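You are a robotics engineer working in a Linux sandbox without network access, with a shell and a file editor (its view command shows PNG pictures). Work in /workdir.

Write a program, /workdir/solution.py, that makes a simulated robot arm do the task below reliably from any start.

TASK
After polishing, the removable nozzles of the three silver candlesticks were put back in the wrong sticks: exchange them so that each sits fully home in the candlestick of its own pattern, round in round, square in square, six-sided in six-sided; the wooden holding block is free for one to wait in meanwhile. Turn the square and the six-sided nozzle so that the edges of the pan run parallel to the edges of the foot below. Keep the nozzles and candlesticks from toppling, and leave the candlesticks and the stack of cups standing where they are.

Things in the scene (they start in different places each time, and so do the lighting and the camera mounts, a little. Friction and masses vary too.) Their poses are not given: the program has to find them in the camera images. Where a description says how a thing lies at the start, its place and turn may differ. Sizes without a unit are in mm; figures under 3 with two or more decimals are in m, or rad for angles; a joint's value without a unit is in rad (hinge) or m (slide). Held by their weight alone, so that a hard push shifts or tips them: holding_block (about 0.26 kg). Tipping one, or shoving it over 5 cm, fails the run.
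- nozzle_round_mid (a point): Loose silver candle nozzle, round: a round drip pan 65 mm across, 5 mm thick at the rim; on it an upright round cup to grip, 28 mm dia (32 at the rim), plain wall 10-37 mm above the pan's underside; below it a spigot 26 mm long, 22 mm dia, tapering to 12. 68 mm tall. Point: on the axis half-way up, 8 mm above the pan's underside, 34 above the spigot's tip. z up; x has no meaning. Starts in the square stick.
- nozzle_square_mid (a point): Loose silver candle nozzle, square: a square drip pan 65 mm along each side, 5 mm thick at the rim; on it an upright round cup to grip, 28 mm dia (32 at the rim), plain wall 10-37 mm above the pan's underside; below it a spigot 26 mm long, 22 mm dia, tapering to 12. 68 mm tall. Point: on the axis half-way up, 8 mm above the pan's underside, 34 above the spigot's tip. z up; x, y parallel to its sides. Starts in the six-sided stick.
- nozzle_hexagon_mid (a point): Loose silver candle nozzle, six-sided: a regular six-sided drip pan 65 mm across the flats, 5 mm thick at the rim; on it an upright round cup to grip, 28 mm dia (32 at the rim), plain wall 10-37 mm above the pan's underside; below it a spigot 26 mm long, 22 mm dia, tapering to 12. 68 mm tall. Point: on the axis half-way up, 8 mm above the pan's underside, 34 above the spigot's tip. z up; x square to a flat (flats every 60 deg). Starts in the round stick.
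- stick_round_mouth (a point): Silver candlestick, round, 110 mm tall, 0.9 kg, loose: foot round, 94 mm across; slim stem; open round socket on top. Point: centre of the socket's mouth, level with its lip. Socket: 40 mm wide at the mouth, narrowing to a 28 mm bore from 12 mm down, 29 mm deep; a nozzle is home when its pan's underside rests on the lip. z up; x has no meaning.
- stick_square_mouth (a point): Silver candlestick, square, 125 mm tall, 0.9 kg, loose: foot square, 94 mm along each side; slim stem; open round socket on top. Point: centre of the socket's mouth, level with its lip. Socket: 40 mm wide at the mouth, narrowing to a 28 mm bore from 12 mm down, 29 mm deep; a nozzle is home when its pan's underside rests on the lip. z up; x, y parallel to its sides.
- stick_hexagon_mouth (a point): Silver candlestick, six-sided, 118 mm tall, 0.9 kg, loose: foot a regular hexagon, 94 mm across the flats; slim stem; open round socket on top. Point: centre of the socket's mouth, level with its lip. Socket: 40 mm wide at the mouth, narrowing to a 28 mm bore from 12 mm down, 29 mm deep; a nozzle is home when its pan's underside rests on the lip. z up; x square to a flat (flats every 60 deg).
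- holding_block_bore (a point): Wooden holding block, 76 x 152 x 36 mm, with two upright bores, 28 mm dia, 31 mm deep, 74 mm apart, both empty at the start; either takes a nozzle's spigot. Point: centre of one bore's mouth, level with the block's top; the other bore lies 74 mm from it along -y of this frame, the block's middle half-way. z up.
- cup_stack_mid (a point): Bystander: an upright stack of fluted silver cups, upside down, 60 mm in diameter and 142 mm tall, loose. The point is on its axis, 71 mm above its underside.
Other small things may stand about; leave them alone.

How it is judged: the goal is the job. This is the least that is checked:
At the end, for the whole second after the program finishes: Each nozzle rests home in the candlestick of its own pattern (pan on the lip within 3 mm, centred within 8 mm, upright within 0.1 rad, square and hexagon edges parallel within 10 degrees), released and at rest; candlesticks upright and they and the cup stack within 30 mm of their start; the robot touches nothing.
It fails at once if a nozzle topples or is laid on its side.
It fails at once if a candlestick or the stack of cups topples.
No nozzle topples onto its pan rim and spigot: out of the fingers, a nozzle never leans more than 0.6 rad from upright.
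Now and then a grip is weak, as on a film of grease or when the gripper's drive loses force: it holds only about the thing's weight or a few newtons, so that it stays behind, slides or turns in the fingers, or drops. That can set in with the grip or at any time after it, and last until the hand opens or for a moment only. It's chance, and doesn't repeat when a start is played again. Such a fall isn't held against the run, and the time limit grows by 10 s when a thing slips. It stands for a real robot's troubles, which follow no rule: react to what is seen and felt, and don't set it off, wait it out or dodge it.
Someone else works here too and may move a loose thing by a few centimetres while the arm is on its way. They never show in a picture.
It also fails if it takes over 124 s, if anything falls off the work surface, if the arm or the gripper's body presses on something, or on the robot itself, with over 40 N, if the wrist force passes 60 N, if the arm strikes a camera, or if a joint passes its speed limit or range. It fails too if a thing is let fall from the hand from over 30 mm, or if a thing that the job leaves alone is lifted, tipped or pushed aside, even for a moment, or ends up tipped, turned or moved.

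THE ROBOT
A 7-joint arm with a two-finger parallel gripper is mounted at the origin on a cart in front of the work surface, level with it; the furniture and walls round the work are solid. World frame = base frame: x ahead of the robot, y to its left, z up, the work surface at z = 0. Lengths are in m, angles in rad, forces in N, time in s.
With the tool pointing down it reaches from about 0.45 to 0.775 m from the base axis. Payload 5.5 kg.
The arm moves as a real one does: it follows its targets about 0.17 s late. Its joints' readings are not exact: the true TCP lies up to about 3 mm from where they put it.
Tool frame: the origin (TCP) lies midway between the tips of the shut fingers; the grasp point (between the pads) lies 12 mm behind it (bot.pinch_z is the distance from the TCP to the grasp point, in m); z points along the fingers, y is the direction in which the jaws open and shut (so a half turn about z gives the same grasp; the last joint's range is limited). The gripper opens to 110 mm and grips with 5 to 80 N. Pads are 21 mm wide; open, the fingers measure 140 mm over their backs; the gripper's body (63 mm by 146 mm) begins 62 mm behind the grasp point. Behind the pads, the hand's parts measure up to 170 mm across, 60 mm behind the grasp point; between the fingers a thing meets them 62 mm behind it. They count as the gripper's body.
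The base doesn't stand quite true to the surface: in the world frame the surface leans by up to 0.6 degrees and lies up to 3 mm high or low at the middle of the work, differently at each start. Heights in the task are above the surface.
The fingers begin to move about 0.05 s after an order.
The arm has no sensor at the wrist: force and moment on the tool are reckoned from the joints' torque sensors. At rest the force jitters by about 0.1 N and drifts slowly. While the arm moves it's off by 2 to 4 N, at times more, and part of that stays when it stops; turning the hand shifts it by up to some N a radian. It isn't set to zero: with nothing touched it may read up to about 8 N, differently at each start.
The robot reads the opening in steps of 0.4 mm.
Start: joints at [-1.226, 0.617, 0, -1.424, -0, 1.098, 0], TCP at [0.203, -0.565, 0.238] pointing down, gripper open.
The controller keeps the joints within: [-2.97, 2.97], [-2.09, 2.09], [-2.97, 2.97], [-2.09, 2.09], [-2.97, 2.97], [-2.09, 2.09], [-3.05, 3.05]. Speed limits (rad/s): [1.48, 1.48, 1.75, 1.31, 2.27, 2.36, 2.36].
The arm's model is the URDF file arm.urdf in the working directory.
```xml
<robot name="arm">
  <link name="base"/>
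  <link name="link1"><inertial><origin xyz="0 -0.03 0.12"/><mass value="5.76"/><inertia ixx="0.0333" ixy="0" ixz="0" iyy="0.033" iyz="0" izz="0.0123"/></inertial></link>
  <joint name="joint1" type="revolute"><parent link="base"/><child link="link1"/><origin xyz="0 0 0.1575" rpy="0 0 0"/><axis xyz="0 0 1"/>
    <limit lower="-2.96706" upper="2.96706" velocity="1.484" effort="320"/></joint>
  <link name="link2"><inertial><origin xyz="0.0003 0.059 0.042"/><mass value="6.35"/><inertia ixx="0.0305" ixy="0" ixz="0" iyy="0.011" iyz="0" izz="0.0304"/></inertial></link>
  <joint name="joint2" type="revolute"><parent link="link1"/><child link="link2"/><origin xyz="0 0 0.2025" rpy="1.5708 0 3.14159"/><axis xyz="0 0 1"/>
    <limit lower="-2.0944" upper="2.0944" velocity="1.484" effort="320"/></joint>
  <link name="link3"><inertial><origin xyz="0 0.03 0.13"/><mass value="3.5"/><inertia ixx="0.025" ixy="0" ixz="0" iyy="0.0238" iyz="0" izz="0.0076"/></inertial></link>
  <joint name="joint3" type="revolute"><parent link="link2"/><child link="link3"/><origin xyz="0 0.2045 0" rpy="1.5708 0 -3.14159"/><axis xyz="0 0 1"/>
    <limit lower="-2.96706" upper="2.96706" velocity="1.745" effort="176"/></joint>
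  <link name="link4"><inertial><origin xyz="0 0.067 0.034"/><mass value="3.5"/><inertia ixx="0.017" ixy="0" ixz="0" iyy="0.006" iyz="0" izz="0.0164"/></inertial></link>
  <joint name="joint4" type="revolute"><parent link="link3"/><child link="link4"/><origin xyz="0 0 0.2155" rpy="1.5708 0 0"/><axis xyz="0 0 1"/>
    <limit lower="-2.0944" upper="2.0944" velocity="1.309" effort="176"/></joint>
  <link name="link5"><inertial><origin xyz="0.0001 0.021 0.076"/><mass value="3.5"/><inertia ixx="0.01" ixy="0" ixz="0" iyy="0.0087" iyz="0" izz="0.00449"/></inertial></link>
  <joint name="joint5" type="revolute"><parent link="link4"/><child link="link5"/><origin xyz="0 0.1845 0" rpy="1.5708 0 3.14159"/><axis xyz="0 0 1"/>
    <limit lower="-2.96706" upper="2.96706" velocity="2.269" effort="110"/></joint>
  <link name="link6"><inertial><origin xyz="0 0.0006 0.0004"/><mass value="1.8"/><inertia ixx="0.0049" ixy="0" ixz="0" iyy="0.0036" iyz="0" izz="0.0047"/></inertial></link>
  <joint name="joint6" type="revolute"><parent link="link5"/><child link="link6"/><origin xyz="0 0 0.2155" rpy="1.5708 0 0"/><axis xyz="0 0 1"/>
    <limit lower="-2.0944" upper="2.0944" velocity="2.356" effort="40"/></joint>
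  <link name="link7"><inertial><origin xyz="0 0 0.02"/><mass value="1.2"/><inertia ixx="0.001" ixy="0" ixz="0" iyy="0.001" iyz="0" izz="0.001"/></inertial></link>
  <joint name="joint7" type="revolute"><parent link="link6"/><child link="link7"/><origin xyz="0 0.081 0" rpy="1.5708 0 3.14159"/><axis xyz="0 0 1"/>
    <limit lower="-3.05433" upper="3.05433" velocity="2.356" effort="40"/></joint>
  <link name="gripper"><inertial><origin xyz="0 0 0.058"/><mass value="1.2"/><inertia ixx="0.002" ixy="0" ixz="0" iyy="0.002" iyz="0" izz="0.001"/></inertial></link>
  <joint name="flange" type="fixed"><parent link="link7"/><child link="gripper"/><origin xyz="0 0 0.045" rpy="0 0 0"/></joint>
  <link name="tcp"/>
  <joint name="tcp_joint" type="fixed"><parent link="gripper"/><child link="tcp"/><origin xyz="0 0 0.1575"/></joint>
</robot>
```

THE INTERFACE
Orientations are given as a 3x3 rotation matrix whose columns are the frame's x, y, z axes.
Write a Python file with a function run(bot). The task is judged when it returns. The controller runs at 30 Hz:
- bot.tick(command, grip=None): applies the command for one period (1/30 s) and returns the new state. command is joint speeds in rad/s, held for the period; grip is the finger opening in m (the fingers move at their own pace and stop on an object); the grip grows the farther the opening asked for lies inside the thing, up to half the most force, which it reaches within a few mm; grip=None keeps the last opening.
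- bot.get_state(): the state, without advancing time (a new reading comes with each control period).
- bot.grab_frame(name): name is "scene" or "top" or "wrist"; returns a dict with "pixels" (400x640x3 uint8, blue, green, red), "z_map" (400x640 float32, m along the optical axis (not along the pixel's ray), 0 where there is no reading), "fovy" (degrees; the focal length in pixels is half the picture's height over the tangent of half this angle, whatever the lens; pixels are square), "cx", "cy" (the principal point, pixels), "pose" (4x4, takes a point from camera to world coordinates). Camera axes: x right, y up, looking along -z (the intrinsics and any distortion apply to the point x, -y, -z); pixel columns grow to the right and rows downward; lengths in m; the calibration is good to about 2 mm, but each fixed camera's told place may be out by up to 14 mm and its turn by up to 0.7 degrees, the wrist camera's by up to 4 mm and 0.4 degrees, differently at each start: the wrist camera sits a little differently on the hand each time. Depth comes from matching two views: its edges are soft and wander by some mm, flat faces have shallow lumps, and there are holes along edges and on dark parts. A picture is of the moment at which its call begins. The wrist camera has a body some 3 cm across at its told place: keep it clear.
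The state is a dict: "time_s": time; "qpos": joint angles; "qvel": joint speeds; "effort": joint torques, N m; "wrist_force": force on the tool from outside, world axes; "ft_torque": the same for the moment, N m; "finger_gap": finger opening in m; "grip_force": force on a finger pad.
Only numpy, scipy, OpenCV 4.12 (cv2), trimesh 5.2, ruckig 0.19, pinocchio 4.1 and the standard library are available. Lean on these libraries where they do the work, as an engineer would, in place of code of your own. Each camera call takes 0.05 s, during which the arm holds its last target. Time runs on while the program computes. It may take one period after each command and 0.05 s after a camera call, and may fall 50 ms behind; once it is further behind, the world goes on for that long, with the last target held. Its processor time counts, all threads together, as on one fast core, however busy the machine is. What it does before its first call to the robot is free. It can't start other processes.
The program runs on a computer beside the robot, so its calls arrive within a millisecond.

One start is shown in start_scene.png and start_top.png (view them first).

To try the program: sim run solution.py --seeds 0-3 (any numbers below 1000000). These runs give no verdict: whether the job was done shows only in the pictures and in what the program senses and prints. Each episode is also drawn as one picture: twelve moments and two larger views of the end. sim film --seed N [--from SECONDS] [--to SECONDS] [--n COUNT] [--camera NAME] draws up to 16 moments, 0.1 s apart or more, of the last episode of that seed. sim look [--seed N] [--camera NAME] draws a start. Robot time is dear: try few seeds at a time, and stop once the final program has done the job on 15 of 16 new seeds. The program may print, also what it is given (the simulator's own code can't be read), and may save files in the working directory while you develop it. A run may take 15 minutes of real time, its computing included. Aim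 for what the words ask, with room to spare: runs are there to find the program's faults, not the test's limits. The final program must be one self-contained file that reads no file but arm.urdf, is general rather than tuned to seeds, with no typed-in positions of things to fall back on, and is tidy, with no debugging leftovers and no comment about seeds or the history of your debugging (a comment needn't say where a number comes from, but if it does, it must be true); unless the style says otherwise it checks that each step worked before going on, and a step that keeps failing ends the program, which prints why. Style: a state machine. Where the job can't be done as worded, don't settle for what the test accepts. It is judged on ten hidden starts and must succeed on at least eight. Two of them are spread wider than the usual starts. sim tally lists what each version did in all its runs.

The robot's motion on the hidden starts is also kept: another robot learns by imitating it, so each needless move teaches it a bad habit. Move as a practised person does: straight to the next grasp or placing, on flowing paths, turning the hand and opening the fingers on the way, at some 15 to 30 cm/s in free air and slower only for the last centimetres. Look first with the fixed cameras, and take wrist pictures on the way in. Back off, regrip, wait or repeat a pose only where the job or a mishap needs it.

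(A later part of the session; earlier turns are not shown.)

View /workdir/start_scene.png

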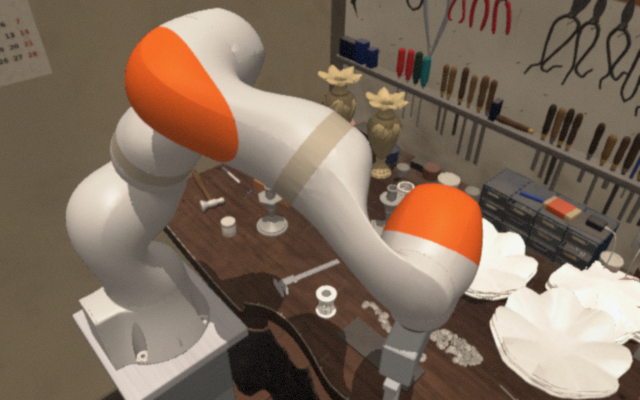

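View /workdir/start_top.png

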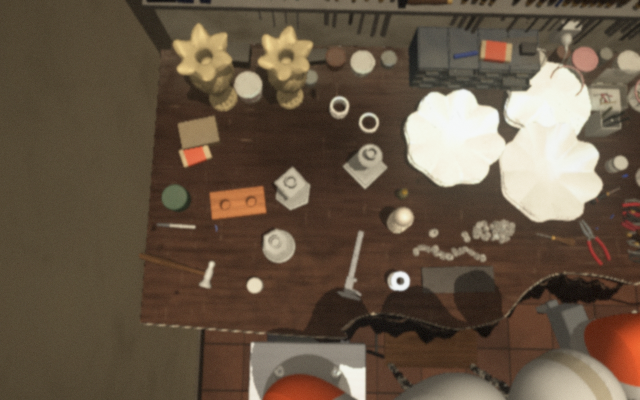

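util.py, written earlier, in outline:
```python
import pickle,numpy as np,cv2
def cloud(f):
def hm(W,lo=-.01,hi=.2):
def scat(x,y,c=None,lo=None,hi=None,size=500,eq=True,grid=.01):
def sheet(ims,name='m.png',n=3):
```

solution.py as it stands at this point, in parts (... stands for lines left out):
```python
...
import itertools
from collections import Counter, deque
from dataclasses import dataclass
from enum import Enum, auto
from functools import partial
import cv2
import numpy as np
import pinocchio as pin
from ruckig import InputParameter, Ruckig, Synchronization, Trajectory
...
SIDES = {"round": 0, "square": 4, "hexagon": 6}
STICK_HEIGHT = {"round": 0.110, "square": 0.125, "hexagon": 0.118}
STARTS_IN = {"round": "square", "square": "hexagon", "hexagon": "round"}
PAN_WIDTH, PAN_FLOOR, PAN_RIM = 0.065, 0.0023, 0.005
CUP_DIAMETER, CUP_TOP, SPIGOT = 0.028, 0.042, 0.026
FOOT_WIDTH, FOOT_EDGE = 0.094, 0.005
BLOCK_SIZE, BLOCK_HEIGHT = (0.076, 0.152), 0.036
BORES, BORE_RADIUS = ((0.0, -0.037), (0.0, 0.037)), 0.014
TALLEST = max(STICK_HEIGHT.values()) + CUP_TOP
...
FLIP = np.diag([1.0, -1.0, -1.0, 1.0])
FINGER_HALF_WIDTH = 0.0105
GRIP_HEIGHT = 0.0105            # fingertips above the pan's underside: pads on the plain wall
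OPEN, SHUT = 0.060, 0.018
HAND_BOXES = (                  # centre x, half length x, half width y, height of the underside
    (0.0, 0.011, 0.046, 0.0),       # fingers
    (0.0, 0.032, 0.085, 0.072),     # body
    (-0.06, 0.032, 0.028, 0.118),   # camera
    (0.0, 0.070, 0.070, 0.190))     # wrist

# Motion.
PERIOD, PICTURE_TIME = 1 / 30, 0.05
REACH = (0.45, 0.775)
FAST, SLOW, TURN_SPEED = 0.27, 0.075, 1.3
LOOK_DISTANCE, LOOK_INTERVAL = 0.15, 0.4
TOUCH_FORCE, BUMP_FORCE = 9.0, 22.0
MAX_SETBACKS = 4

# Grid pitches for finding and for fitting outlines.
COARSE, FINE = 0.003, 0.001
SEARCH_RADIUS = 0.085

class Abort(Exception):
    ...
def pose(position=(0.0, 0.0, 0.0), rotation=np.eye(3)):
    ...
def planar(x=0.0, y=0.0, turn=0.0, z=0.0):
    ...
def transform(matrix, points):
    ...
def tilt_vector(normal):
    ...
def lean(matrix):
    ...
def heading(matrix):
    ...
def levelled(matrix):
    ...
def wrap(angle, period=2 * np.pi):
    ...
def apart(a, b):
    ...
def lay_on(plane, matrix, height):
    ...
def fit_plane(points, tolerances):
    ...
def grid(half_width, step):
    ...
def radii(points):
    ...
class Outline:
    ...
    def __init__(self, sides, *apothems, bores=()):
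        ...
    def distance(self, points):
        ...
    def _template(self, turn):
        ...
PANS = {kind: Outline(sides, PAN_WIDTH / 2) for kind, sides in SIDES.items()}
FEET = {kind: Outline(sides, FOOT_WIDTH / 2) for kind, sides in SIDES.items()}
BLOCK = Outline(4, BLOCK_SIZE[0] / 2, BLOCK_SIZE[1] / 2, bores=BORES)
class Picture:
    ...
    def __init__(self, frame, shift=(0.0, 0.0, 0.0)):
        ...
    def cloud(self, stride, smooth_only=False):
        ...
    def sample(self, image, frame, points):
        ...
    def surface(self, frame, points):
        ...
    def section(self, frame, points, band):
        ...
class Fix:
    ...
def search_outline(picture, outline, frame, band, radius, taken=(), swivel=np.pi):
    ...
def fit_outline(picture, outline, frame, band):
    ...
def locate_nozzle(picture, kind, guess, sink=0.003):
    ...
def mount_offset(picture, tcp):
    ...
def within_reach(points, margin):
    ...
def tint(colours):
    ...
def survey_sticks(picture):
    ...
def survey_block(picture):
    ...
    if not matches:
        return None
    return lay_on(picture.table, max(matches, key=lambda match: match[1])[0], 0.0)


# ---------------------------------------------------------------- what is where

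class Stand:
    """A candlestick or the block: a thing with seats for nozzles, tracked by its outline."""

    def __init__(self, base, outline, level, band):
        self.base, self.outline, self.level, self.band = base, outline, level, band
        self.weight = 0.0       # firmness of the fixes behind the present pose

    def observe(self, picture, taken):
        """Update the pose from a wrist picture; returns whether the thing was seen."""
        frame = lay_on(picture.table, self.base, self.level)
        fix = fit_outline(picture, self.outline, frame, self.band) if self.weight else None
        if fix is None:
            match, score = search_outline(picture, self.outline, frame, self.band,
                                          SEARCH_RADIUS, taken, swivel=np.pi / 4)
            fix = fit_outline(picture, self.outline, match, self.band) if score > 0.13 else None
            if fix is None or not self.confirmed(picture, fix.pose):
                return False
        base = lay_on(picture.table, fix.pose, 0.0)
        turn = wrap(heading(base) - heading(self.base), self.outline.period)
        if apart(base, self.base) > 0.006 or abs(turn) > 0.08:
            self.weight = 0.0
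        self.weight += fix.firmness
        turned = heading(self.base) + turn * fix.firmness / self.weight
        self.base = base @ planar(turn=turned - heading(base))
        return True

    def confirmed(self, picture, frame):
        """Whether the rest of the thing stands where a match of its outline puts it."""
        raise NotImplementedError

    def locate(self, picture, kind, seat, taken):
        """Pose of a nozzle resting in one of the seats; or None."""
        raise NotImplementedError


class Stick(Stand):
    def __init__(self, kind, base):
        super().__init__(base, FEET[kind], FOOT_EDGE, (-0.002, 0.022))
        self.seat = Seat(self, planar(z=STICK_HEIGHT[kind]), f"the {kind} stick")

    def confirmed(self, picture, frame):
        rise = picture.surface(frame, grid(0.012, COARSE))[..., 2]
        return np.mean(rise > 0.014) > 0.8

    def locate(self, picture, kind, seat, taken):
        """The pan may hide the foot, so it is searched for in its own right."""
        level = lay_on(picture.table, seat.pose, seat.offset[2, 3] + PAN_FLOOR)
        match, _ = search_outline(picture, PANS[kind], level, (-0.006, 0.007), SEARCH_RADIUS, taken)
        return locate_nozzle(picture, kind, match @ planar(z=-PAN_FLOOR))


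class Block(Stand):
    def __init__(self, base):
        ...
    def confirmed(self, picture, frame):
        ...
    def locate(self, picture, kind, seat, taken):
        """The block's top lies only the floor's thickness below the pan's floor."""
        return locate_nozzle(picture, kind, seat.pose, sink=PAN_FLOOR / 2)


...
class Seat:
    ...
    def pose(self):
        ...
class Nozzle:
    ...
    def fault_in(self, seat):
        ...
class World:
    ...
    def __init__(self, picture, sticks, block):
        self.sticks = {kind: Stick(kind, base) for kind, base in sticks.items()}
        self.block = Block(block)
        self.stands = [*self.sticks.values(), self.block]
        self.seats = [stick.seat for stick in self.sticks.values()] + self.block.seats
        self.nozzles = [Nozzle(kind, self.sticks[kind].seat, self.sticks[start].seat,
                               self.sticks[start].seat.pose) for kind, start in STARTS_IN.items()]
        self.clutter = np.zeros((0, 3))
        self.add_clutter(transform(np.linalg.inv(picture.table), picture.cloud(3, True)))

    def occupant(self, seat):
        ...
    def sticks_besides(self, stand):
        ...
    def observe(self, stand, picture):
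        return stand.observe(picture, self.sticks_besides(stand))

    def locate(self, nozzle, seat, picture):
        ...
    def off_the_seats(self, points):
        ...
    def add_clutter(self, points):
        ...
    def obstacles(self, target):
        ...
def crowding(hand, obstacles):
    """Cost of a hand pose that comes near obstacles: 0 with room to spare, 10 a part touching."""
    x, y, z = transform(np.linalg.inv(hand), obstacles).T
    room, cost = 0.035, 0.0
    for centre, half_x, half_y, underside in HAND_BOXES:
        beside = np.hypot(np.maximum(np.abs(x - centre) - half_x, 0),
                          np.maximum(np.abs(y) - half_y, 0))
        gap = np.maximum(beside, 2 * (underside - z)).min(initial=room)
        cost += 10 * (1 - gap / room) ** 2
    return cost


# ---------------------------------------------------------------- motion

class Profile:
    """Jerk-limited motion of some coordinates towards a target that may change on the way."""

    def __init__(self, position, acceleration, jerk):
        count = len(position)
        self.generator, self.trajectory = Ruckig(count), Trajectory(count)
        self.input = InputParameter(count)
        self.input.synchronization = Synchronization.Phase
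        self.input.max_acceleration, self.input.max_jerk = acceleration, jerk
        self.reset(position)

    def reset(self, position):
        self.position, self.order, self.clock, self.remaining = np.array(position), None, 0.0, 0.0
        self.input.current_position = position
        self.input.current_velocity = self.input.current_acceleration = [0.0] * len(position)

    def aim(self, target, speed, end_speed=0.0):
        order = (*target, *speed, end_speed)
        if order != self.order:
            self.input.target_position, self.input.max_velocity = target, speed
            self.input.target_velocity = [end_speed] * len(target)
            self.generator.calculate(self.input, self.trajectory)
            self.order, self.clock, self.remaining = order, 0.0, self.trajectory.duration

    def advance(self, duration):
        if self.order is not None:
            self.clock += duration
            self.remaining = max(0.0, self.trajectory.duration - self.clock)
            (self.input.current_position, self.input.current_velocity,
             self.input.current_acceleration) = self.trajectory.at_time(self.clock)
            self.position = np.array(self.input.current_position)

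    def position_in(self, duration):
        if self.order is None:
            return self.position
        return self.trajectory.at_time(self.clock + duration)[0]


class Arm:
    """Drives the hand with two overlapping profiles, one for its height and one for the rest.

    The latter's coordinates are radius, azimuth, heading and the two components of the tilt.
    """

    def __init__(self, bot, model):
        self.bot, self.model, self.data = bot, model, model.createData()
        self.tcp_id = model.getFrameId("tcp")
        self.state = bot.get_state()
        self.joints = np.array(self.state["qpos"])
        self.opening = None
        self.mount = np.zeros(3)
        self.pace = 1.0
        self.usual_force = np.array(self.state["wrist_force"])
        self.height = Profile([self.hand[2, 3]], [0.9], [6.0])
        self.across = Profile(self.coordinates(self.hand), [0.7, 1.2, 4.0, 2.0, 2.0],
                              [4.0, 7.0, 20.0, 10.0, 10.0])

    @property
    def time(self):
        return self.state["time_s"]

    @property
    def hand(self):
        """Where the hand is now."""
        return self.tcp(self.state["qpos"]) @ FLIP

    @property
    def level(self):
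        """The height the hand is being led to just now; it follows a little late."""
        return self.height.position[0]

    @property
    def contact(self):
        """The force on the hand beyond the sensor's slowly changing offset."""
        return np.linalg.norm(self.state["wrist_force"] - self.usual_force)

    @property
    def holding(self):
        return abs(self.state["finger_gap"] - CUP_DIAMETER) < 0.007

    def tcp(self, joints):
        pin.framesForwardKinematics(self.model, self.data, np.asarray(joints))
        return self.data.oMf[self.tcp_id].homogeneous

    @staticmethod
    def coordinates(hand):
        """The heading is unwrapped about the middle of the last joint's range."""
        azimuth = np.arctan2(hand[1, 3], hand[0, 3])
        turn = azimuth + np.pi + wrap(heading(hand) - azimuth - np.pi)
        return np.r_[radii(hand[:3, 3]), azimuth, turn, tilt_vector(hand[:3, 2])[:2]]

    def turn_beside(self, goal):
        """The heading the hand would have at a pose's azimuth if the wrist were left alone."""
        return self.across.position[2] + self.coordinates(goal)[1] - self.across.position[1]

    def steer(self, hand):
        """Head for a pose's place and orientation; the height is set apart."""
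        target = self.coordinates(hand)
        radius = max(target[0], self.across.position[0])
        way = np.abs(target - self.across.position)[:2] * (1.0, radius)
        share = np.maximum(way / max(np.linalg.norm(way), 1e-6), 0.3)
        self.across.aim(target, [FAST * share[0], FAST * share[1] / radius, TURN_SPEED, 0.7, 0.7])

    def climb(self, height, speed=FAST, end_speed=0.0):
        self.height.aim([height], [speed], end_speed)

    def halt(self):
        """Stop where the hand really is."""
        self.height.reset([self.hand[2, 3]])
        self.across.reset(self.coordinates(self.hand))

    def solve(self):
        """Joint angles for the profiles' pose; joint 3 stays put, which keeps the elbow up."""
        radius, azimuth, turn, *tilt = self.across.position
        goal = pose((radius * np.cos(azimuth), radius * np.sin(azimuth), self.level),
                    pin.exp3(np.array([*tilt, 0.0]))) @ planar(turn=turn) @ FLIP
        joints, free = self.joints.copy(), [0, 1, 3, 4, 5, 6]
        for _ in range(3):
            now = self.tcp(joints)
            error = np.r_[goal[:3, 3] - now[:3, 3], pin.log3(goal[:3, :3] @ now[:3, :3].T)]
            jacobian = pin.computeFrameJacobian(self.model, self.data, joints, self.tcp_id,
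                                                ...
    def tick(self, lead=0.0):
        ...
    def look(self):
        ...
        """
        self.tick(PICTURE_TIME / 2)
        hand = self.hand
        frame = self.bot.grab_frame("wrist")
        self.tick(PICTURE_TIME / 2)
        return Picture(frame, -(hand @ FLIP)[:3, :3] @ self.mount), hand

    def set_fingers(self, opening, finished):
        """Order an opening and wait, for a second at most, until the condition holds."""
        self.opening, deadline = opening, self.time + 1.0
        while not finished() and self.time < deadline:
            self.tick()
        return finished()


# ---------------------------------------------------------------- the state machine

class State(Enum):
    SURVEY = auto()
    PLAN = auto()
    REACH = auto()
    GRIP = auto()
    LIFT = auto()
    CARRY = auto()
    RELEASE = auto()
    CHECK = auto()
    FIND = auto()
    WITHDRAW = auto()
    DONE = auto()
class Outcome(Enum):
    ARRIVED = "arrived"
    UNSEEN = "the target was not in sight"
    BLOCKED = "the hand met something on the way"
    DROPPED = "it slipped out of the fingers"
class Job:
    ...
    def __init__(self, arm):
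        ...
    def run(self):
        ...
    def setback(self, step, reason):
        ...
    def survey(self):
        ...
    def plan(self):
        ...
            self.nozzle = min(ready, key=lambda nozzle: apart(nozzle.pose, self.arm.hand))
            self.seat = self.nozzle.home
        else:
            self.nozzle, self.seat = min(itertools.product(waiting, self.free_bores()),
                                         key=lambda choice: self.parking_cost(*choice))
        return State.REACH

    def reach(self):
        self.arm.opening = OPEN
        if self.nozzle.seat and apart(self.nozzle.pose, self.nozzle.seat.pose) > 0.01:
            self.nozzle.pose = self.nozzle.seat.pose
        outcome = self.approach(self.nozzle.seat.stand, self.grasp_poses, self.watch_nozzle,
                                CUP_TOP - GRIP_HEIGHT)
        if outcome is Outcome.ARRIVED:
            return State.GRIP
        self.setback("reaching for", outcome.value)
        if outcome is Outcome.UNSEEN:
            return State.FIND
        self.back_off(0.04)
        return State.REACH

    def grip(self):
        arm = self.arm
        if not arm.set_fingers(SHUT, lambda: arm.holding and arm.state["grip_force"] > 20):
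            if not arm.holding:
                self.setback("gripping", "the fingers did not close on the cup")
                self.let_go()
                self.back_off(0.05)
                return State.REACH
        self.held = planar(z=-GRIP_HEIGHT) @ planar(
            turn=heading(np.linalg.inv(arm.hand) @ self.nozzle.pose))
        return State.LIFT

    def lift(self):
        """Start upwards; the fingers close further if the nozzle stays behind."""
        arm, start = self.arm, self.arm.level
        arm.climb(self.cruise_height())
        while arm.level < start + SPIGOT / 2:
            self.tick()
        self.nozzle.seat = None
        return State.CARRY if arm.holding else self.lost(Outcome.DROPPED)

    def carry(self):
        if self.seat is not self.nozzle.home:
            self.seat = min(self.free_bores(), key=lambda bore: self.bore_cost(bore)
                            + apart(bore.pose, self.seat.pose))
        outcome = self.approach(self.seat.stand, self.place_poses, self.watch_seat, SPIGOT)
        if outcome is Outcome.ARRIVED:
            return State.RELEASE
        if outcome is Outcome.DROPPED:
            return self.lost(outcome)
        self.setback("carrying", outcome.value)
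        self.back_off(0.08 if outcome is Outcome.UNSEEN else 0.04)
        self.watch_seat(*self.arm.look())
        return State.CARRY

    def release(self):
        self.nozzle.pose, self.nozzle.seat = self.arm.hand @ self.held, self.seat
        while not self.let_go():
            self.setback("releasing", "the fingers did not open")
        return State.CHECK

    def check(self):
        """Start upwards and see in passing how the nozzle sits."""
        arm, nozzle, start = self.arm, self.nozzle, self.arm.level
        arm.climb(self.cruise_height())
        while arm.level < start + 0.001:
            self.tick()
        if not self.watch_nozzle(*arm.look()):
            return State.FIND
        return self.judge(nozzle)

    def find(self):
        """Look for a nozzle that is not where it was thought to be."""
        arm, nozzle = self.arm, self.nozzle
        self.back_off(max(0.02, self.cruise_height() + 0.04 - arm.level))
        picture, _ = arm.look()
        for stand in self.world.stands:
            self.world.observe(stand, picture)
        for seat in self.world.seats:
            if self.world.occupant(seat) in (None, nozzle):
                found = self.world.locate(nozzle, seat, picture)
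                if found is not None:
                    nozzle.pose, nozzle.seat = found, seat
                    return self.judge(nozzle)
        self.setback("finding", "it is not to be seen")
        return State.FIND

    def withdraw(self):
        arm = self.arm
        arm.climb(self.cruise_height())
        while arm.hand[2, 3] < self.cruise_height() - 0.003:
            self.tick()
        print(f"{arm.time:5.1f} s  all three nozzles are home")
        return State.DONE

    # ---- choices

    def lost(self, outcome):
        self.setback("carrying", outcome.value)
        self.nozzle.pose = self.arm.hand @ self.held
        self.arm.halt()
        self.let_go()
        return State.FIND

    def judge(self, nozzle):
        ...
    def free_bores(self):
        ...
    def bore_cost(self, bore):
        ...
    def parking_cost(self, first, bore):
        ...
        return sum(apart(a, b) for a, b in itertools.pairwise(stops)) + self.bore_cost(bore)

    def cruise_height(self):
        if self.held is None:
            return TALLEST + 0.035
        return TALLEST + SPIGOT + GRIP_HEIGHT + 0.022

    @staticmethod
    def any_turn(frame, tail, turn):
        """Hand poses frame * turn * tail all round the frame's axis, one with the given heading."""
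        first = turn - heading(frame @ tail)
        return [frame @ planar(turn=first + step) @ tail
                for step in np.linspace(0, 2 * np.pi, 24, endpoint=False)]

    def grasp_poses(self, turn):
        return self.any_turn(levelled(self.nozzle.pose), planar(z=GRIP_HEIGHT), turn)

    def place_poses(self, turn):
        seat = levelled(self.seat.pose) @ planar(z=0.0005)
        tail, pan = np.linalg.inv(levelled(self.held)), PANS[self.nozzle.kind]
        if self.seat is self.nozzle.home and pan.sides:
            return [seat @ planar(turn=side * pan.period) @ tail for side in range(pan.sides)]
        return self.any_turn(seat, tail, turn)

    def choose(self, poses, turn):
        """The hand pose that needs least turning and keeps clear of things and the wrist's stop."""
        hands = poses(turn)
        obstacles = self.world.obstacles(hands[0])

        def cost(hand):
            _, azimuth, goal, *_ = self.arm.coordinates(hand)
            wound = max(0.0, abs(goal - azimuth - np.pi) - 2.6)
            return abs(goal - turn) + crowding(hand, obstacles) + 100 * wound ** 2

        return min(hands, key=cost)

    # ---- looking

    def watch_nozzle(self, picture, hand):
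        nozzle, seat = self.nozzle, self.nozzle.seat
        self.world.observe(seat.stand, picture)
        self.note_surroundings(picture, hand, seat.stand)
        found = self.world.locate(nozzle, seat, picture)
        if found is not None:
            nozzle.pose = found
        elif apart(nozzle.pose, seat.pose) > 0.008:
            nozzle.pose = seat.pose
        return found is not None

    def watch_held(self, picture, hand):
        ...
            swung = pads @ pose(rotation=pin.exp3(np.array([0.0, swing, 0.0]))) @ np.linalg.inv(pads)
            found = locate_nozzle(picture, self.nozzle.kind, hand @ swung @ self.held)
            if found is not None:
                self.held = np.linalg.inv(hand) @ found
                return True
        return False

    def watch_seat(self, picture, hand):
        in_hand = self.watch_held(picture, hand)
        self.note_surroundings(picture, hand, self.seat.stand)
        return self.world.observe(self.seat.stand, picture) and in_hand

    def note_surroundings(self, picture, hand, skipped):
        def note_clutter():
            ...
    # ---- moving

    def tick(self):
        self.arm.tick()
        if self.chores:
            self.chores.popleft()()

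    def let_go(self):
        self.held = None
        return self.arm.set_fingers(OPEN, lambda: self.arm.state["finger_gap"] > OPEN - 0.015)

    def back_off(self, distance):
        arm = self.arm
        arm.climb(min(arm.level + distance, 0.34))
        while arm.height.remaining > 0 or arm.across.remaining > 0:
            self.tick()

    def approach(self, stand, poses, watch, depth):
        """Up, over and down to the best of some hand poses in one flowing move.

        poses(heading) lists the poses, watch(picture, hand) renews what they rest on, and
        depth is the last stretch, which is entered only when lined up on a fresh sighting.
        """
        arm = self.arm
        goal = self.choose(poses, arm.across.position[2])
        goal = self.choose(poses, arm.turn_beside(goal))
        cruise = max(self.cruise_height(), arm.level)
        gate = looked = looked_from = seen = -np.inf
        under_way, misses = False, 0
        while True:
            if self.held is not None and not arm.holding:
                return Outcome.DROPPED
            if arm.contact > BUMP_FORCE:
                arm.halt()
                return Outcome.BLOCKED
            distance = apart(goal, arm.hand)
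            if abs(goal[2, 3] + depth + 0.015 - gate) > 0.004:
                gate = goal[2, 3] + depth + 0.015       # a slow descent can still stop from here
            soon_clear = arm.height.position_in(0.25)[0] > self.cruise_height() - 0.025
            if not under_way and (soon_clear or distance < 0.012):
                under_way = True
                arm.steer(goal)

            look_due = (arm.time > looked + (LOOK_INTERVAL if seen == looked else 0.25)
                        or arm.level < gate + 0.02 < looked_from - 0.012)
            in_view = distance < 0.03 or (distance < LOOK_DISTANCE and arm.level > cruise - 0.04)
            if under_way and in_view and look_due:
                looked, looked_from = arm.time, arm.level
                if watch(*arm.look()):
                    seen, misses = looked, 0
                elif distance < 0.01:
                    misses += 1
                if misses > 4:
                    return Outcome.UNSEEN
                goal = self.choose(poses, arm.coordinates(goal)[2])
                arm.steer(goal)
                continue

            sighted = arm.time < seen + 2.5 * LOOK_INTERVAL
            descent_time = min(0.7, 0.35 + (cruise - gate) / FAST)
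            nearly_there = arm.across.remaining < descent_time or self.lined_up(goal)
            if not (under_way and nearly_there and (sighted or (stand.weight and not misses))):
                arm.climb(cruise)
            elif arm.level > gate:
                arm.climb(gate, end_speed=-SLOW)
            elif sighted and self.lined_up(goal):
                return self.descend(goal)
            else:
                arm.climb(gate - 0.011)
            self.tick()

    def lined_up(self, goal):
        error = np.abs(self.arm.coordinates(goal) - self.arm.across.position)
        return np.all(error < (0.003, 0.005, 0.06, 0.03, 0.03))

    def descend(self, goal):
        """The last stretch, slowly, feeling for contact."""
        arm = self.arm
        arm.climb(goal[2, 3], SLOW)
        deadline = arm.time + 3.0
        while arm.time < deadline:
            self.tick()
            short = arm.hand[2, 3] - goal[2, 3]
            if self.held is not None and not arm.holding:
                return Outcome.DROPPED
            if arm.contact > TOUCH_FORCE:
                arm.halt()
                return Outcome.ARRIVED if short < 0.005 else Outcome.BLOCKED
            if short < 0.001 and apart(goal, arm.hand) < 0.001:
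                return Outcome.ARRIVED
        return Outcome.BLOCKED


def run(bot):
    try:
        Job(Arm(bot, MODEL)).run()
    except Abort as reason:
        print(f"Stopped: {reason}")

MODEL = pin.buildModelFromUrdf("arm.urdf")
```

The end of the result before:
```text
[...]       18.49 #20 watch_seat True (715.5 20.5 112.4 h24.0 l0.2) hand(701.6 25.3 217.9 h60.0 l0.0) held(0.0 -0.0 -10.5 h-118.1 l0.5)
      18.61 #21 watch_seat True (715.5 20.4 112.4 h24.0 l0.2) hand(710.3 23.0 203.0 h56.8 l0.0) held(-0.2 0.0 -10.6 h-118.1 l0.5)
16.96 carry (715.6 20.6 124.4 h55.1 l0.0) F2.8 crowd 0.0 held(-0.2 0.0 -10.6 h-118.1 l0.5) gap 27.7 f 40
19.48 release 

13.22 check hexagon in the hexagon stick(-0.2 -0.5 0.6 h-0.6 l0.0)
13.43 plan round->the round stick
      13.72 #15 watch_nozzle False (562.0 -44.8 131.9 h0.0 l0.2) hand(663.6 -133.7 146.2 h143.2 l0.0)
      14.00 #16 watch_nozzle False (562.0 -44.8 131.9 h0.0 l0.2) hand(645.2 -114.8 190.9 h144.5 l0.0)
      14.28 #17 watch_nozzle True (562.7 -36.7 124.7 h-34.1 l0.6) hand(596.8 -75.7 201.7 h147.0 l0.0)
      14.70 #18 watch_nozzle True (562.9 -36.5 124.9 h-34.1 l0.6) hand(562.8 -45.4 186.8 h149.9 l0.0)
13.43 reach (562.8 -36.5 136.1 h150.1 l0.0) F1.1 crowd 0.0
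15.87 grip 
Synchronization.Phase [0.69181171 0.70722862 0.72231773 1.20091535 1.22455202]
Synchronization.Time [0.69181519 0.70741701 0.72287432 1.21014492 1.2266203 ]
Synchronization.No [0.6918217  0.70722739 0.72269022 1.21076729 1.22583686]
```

```bash
cd /workdir; python - <<'E'
s=open('solution.py').read()
def rep(a,b):
    global s
    assert s.count(a)==1,(a,s.count(a));s=s.replace(a,b)
def between(a,b,new):
    global s
    i=s.index(a);j=s.index(b,i);s=s[:i]+new+s[j:]
between('class Stand:','class Stick(','''class Stand:
    """A candlestick or the block: a thing with seats for nozzles, tracked by its outline."""

    def __init__(self, base, outline, level, band):
        self.base, self.outline, self.level, self.band = base, outline, level, band
        self.weight = 0.0       # firmness of the wrist fixes behind the pose; 0 if it is in doubt

    def observe(self, picture, taken):
        """Update the pose from a wrist picture; returns whether the thing was seen."""
        frame = lay_on(picture.table, self.base, self.level)
        if self.absent(picture, frame):
            self.weight = 0.0
        fix = fit_outline(picture, self.outline, frame, self.band) if self.weight else None
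        if fix is None:
            match, score = search_outline(picture, self.outline, frame, self.band,
                                          SEARCH_RADIUS, taken, swivel=np.pi / 4)
            fix = fit_outline(picture, self.outline, match, self.band) if score > 0.13 else None
            if fix is None or not self.confirmed(picture, fix.pose):
                return False
        base = lay_on(picture.table, fix.pose, 0.0)
        if self.weight and apart(base, self.base) > 0.015:
            return False        # nothing shows that it has left its place
        turn = wrap(heading(base) - heading(self.base), self.outline.period)
        if apart(base, self.base) > 0.006 or abs(turn) > 0.08:
            self.weight = 0.0
        self.weight += fix.firmness
        turned = heading(self.base) + turn * fix.firmness / self.weight
        self.base = base @ planar(turn=turned - heading(base))
        return True

    def absent(self, picture, frame):
        """Whether the picture looks through where the thing would be."""
        points = grid(self.outline.radius, COARSE)
        inside = self.outline.distance(points)[0] < -2 * COARSE
        return picture.section(frame, points, self.band)[1][inside].sum() > 10

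    def confirmed(self, picture, frame):
        """Whether the rest of the thing stands where a match of its outline puts it."""
        return not self.absent(picture, frame)

    def shift(self, offset):
        self.base = planar(*offset[:2]) @ self.base


''')
rep("        return np.mean(rise > 0.014) > 0.8\n","        return np.mean(rise > 0.014) > 0.8 and super().confirmed(picture, frame)\n")
between('''    def confirmed(self, picture, frame):
        points = grid(self.outline.radius, COARSE)''','    def locate(','')
rep('''        """The pan may hide the foot, so it is searched for in its own right."""''','''        """Pose of a nozzle in the seat, or None.  Its pan may hide the foot, so it is sought."""''')
rep('''        """The block's top lies only the floor's thickness below the pan's floor."""''','''        """Pose of a nozzle in the seat, or None.  The block's top lies just under its pan."""''')
rep('''        return stand.observe(picture, self.sticks_besides(stand))
''','''        """Track a stand; the first one seen shows the top camera's error for the others."""
        rough, first = stand.base, not self.registered
        seen = stand.observe(picture, self.sticks_besides(stand))
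        if seen and first:
            self.registered = True
            for other in self.stands:
                if other is not stand:
                    other.shift(stand.base[:3, 3] - rough[:3, 3])
        return seen
''')
rep("        self.clutter = np.zeros((0, 3))\n","        self.registered = False\n        self.clutter = np.zeros((0, 3))\n")
rep("0.27, 0.075, 1.3","0.27, 0.075, 1.6")
rep("arm.climb(goal[2, 3], SLOW)","arm.climb(goal[2, 3], 1.05 * SLOW)")
between('    def set_fingers','# ------','''    def set_fingers(self, opening, finished):
        """Order an opening and wait, for a second at most, until finished(gap, force) holds."""
        self.opening, deadline = opening, self.time + 1.0
        while not finished(self.state["finger_gap"], self.state["grip_force"]):
            if self.time > deadline:
                return False
            self.tick()
        return True


''')
between('    def reach(self)','    def withdraw(self)','''    def reach(self):
        nozzle = self.nozzle
        self.arm.opening = OPEN
        self.follow_seat(nozzle)
        outcome = self.approach(nozzle.seat.stand, self.grasp_poses, self.watch_nozzle,
                                CUP_TOP - GRIP_HEIGHT)
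        if outcome is Outcome.ARRIVED:
            return State.GRIP
        self.setback("reaching for", outcome.value)
        if outcome is Outcome.UNSEEN:
            return State.FIND
        self.back_off()
        return State.REACH

    def grip(self):
        arm = self.arm
        arm.set_fingers(SHUT, lambda gap, force: (gap < CUP_DIAMETER + 0.002 and force > 0.5)
                        or gap < SHUT + 0.002)
        if not arm.holding:
            self.setback("gripping", "the fingers did not close on the cup")
            self.let_go()
            return State.FIND
        turn = heading(np.linalg.inv(arm.hand) @ self.nozzle.pose)
        self.held = planar(turn=turn, z=-GRIP_HEIGHT)
        return State.LIFT

    def lift(self):
        """Start upwards; the fingers close further if the nozzle stays behind."""
        arm, start = self.arm, self.arm.level
        arm.climb(self.cruise_height())
        while arm.level < start + SPIGOT / 2:
            self.tick()
        self.nozzle.seat = None
        return State.CARRY if arm.holding else self.lost()

    def carry(self):
        if self.seat is not self.nozzle.home:
            self.seat = min(self.free_bores(), key=lambda bore: self.bore_cost(bore)
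                            + apart(bore.pose, self.seat.pose))
        outcome = self.approach(self.seat.stand, self.place_poses, self.watch_seat, SPIGOT)
        if outcome is Outcome.ARRIVED:
            return State.RELEASE
        if outcome is Outcome.DROPPED:
            return self.lost()
        self.setback("carrying", outcome.value)
        if outcome is Outcome.UNSEEN:
            self.look_over(self.seat.pose)
        else:
            self.back_off()
        return State.CARRY

    def release(self):
        self.nozzle.pose, self.nozzle.seat = self.arm.hand @ self.held, self.seat
        while not self.let_go():
            self.setback("releasing", "the fingers did not open")
        return State.CHECK

    def check(self):
        """Start upwards and see in passing how the nozzle sits."""
        arm, start = self.arm, self.arm.level
        arm.climb(self.cruise_height())
        for rise in (0.001, 0.03):
            while arm.level < start + rise:
                self.tick()
            if self.watch_nozzle(*arm.look()):
                return self.judge(self.nozzle)
        return State.FIND

    def find(self):
        """Look in the seats for a nozzle that is not where it was thought to be."""
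        nozzle = self.nozzle
        picture = self.look_over(nozzle.pose)
        for seat in sorted(self.world.seats, key=lambda seat: apart(seat.pose, nozzle.pose)):
            if self.world.occupant(seat) in (None, nozzle):
                found = self.world.locate(nozzle, seat, picture)
                if found is not None and apart(found, seat.pose) < 0.02:
                    nozzle.pose, nozzle.seat = found, seat
                    return self.judge(nozzle)
        self.setback("finding", "it stands in none of the sticks or bores")
        return State.FIND

''')
between('    def lost(self','    def judge','''    def lost(self):
        self.setback("carrying", Outcome.DROPPED.value)
        self.nozzle.pose, self.held = self.arm.hand @ self.held, None
        self.arm.opening = OPEN
        return State.FIND

''')
between('    def watch_nozzle','    def watch_seat','''    @staticmethod
    def follow_seat(nozzle):
        """A nozzle goes along when the thing it sits in is moved."""
        if apart(nozzle.pose, nozzle.seat.pose) > 0.01:
            nozzle.pose = nozzle.seat.pose

    def watch_nozzle(self, picture, hand):
        nozzle, seat = self.nozzle, self.nozzle.seat
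        self.world.observe(seat.stand, picture)
        self.note_surroundings(picture, hand, seat.stand)
        found = self.world.locate(nozzle, seat, picture)
        if found is None:
            self.follow_seat(nozzle)
            return False
        if not seat.stand.weight:
            seat.stand.shift(found[:3, 3] - seat.pose[:3, 3])
        nozzle.pose = found
        return True

    def watch_held(self, picture, hand):
        """Measure the nozzle in the fingers, where it may have slid, turned or swung."""
        pads = planar(z=self.arm.bot.pinch_z)
        swings = [pads @ pose(rotation=pin.exp3(np.array([0.0, angle, 0.0]))) @ np.linalg.inv(pads)
                  for angle in (0.25, -0.25, 0.5, -0.5)]
        for slip in (np.eye(4), planar(z=-0.014), *swings):
            found = locate_nozzle(picture, self.nozzle.kind, hand @ slip @ self.held)
            if found is not None:
                self.held = np.linalg.inv(hand) @ found
                return True
        return False

''')
between('    def let_go','    def lined_up','''    def let_go(self):
        self.held = None
        return self.arm.set_fingers(OPEN, lambda gap, force: gap > OPEN - 0.015)

    def finish_move(self):
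        while self.arm.height.remaining > 0 or self.arm.across.remaining > 0:
            self.tick()

    def back_off(self):
        self.arm.climb(min(self.arm.level + 0.04, LOOKOUT_HEIGHT))
        self.finish_move()

    def look_over(self, spot):
        """Bring the camera above a spot, where nothing in the hand hides it, and take stock."""
        arm = self.arm
        arm.climb(LOOKOUT_HEIGHT)
        while arm.level < self.cruise_height() - 0.025:
            self.tick()
        hand = planar(spot[0, 3], spot[1, 3], heading(arm.hand)) @ planar(x=0.04)
        hand[:2, 3] *= np.clip(radii(hand[:3, 3]), *REACH) / radii(hand[:3, 3])
        arm.steer(hand)
        self.finish_move()
        picture, _ = arm.look()
        for stand in self.world.stands:
            self.world.observe(stand, picture)
        return picture

    def approach(self, stand, poses, watch, depth):
        """Up, over and down to the best of some hand poses at a stand, in one flowing move.

        poses(heading) lists the poses, and watch(picture, hand) renews what they rest on.
        The last stretch, of the given depth, is entered only when lined up on a fresh sighting.
        """
        arm = self.arm
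        goal = self.choose(poses, arm.across.position[2])
        goal = self.choose(poses, arm.turn_beside(goal))
        cruise = max(self.cruise_height(), arm.level)
        gate = looked = seen = -np.inf
        under_way = coming_down = False
        misses = 0
        while True:
            if self.held is not None and not arm.holding:
                return Outcome.DROPPED
            if arm.contact > BUMP_FORCE:
                arm.halt()
                return Outcome.BLOCKED
            distance = apart(goal, arm.hand)
            if abs(goal[2, 3] + depth + GATE_MARGIN - gate) > 0.004:
                gate = goal[2, 3] + depth + GATE_MARGIN
            soon_clear = arm.height.position_in(0.25)[0] > self.cruise_height() - 0.025
            if not under_way and (soon_clear or distance < 0.012):
                under_way = True
                arm.steer(goal)

            urgent = seen < looked or (coming_down and arm.level < gate + 0.012)
            due = arm.time > looked + (LOOK_INTERVAL / 2 if urgent else LOOK_INTERVAL)
            in_view = coming_down or (distance < LOOK_DISTANCE and arm.level > cruise - 0.02)
            if under_way and in_view and due:
                looked = arm.time
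                if watch(*arm.look()):
                    seen, misses = looked, 0
                else:
                    seen = seen if stand.weight else -np.inf
                    misses += distance < 0.01
                if misses > 3:
                    return Outcome.UNSEEN
                previous, goal = goal, self.choose(poses, arm.coordinates(goal)[2])
                if apart(previous, goal) > 0.015 or abs(wrap(heading(goal) - heading(previous))) > 0.2:
                    coming_down = False
                arm.steer(goal)
                continue

            sighted = arm.time < seen + 2.5 * LOOK_INTERVAL
            trusted = sighted or (stand.weight > 0 and not misses)
            nearly_there = arm.across.remaining < min(0.7, 0.35 + (cruise - gate) / FAST)
            coming_down = under_way and trusted and (coming_down or nearly_there)
            if not coming_down:
                arm.climb(cruise)
            elif arm.level > gate:
                arm.climb(gate, end_speed=-SLOW)
            elif sighted and self.lined_up(goal):
                return self.descend(goal)
            else:
                arm.climb(gate - 0.7 * GATE_MARGIN)
            self.tick()

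''')
rep("LOOK_DISTANCE, LOOK_INTERVAL = 0.15, 0.4\n","""LOOK_DISTANCE, LOOK_INTERVAL, LOOKOUT_HEIGHT = 0.14, 0.4, 0.26
GATE_MARGIN = 0.015             # room above a seat or cup in which a slow descent can still stop
""")
open('solution.py','w').write(s)
E
cat > a5.py <<'E'
# offline: displace the prior as if the thing had been moved, count wrong / missed fixes
from util import *
from solution import *
import copy,collections,sys
rng=np.random.default_rng(1);C=collections.Counter()
for k in sys.argv[1:]:
    fr,log=load(k)
    class B:
        def get_state(s): return fr[0]['s']
    arm=Arm(B(),MODEL);T=lambda f:arm.tcp(f['s']['qpos']);off=mount_offset(Picture(fr[1]),T(fr[1]))
    top=Picture(fr[0]);w=World(top,survey_sticks(top),survey_block(top));rough=[s.base for s in w.stands]
    P=[Picture(f,-T(f)[:3,:3]@off) for f in fr[2:]]
    for p in P:
        for s in w.stands:
            b,wt=s.base,s.weight;w.observe(s,p)
            if wt and not s.weight: C['false absent']+=1
    print(k,[np.round((s.base-r)[:2,3]*1e3).tolist() for s,r in zip(w.stands,rough)])
    for i,(p,f) in enumerate(zip(P,fr[2:])):
        for s in w.stands:
            near=apart(s.base,T(f))<.06
            for _ in range(3):
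                c=copy.copy(s);a=rng.random()*6.28;r=rng.uniform(.015,.06);c.base=planar(r*np.cos(a),r*np.sin(a))@s.base@planar(turn=rng.uniform(-.3,.3));b=c.base
                ok=c.observe(p,w.sticks_besides(s));bad=ok and (apart(c.base,s.base)>.006 or (s.outline.sides and abs(wrap(heading(c.base)-heading(s.base),s.outline.period))>.08))
                C[type(s).__name__,'near' if near else 'far','WRONG' if bad else 'found' if ok else 'doubt' if not c.weight else 'unaware']+=1
                if bad: print('  wrong',i+2,type(s).__name__,s.outline.sides,round(apart(c.base,s.base)*1e3),round(np.degrees(wrap(heading(c.base)-heading(s.base),s.outline.period))),round(c.weight),near)
for k in sorted(C,key=str): print(k,C[k])
E
python - <<'E'
from solution import *
rng=np.random.default_rng(0);d=[]
for i in range(4000):
    p=Profile([.202],[.9],[6.]);g=.1+rng.random()*.085;p.aim([g],[FAST],-SLOW)
    while p.position[0]>g: p.advance(PERIOD)
    p.aim([g-.046],[1.05*SLOW]);d.append(p.remaining)
print(np.percentile(d,[0,50,90,99,100]))
E
OMP_NUM_THREADS=1 python a5.py 0.30227 0.29972 0.29144 0.30007 0.31906 0.28802 0.31865
```

```text
[0.668136   0.68322661 0.69667142 0.69953065 0.69988044]
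0.30227 [[3.0, 1.0], [5.0, 2.0], [-1.0, 3.0], [8.0, 2.0]]
0.29972 [[-4.0, -4.0], [0.0, 2.0], [-2.0, -5.0], [-2.0, -7.0]]
  wrong 2 Stick 4 7 1 52 False
  wrong 2 Stick 4 7 1 56 False
0.29144 [[-2.0, 7.0], [2.0, 7.0], [0.0, 4.0], [4.0, 3.0]]
0.30007 [[-17.0, -9.0], [-15.0, -6.0], [-11.0, -8.0], [-12.0, -6.0]]
0.31906 [[9.0, -3.0], [10.0, -6.0], [12.0, -6.0], [17.0, -8.0]]
0.28802 [[1.0, 1.0], [5.0, -0.0], [1.0, -2.0], [5.0, -1.0]]
0.31865 [[12.0, -21.0], [9.0, -19.0], [13.0, -18.0], [14.0, -21.0]]
('Block', 'far', 'doubt') 67
('Block', 'far', 'found') 220
('Block', 'far', 'unaware') 211
('Block', 'near', 'doubt') 3
('Block', 'near', 'found') 117
('Stick', 'far', 'WRONG') 2
('Stick', 'far', 'doubt') 175
('Stick', 'far', 'found') 636
('Stick', 'far', 'unaware') 690
('Stick', 'near', 'doubt') 4
('Stick', 'near', 'found') 318
('Stick', 'near', 'unaware') 29
```

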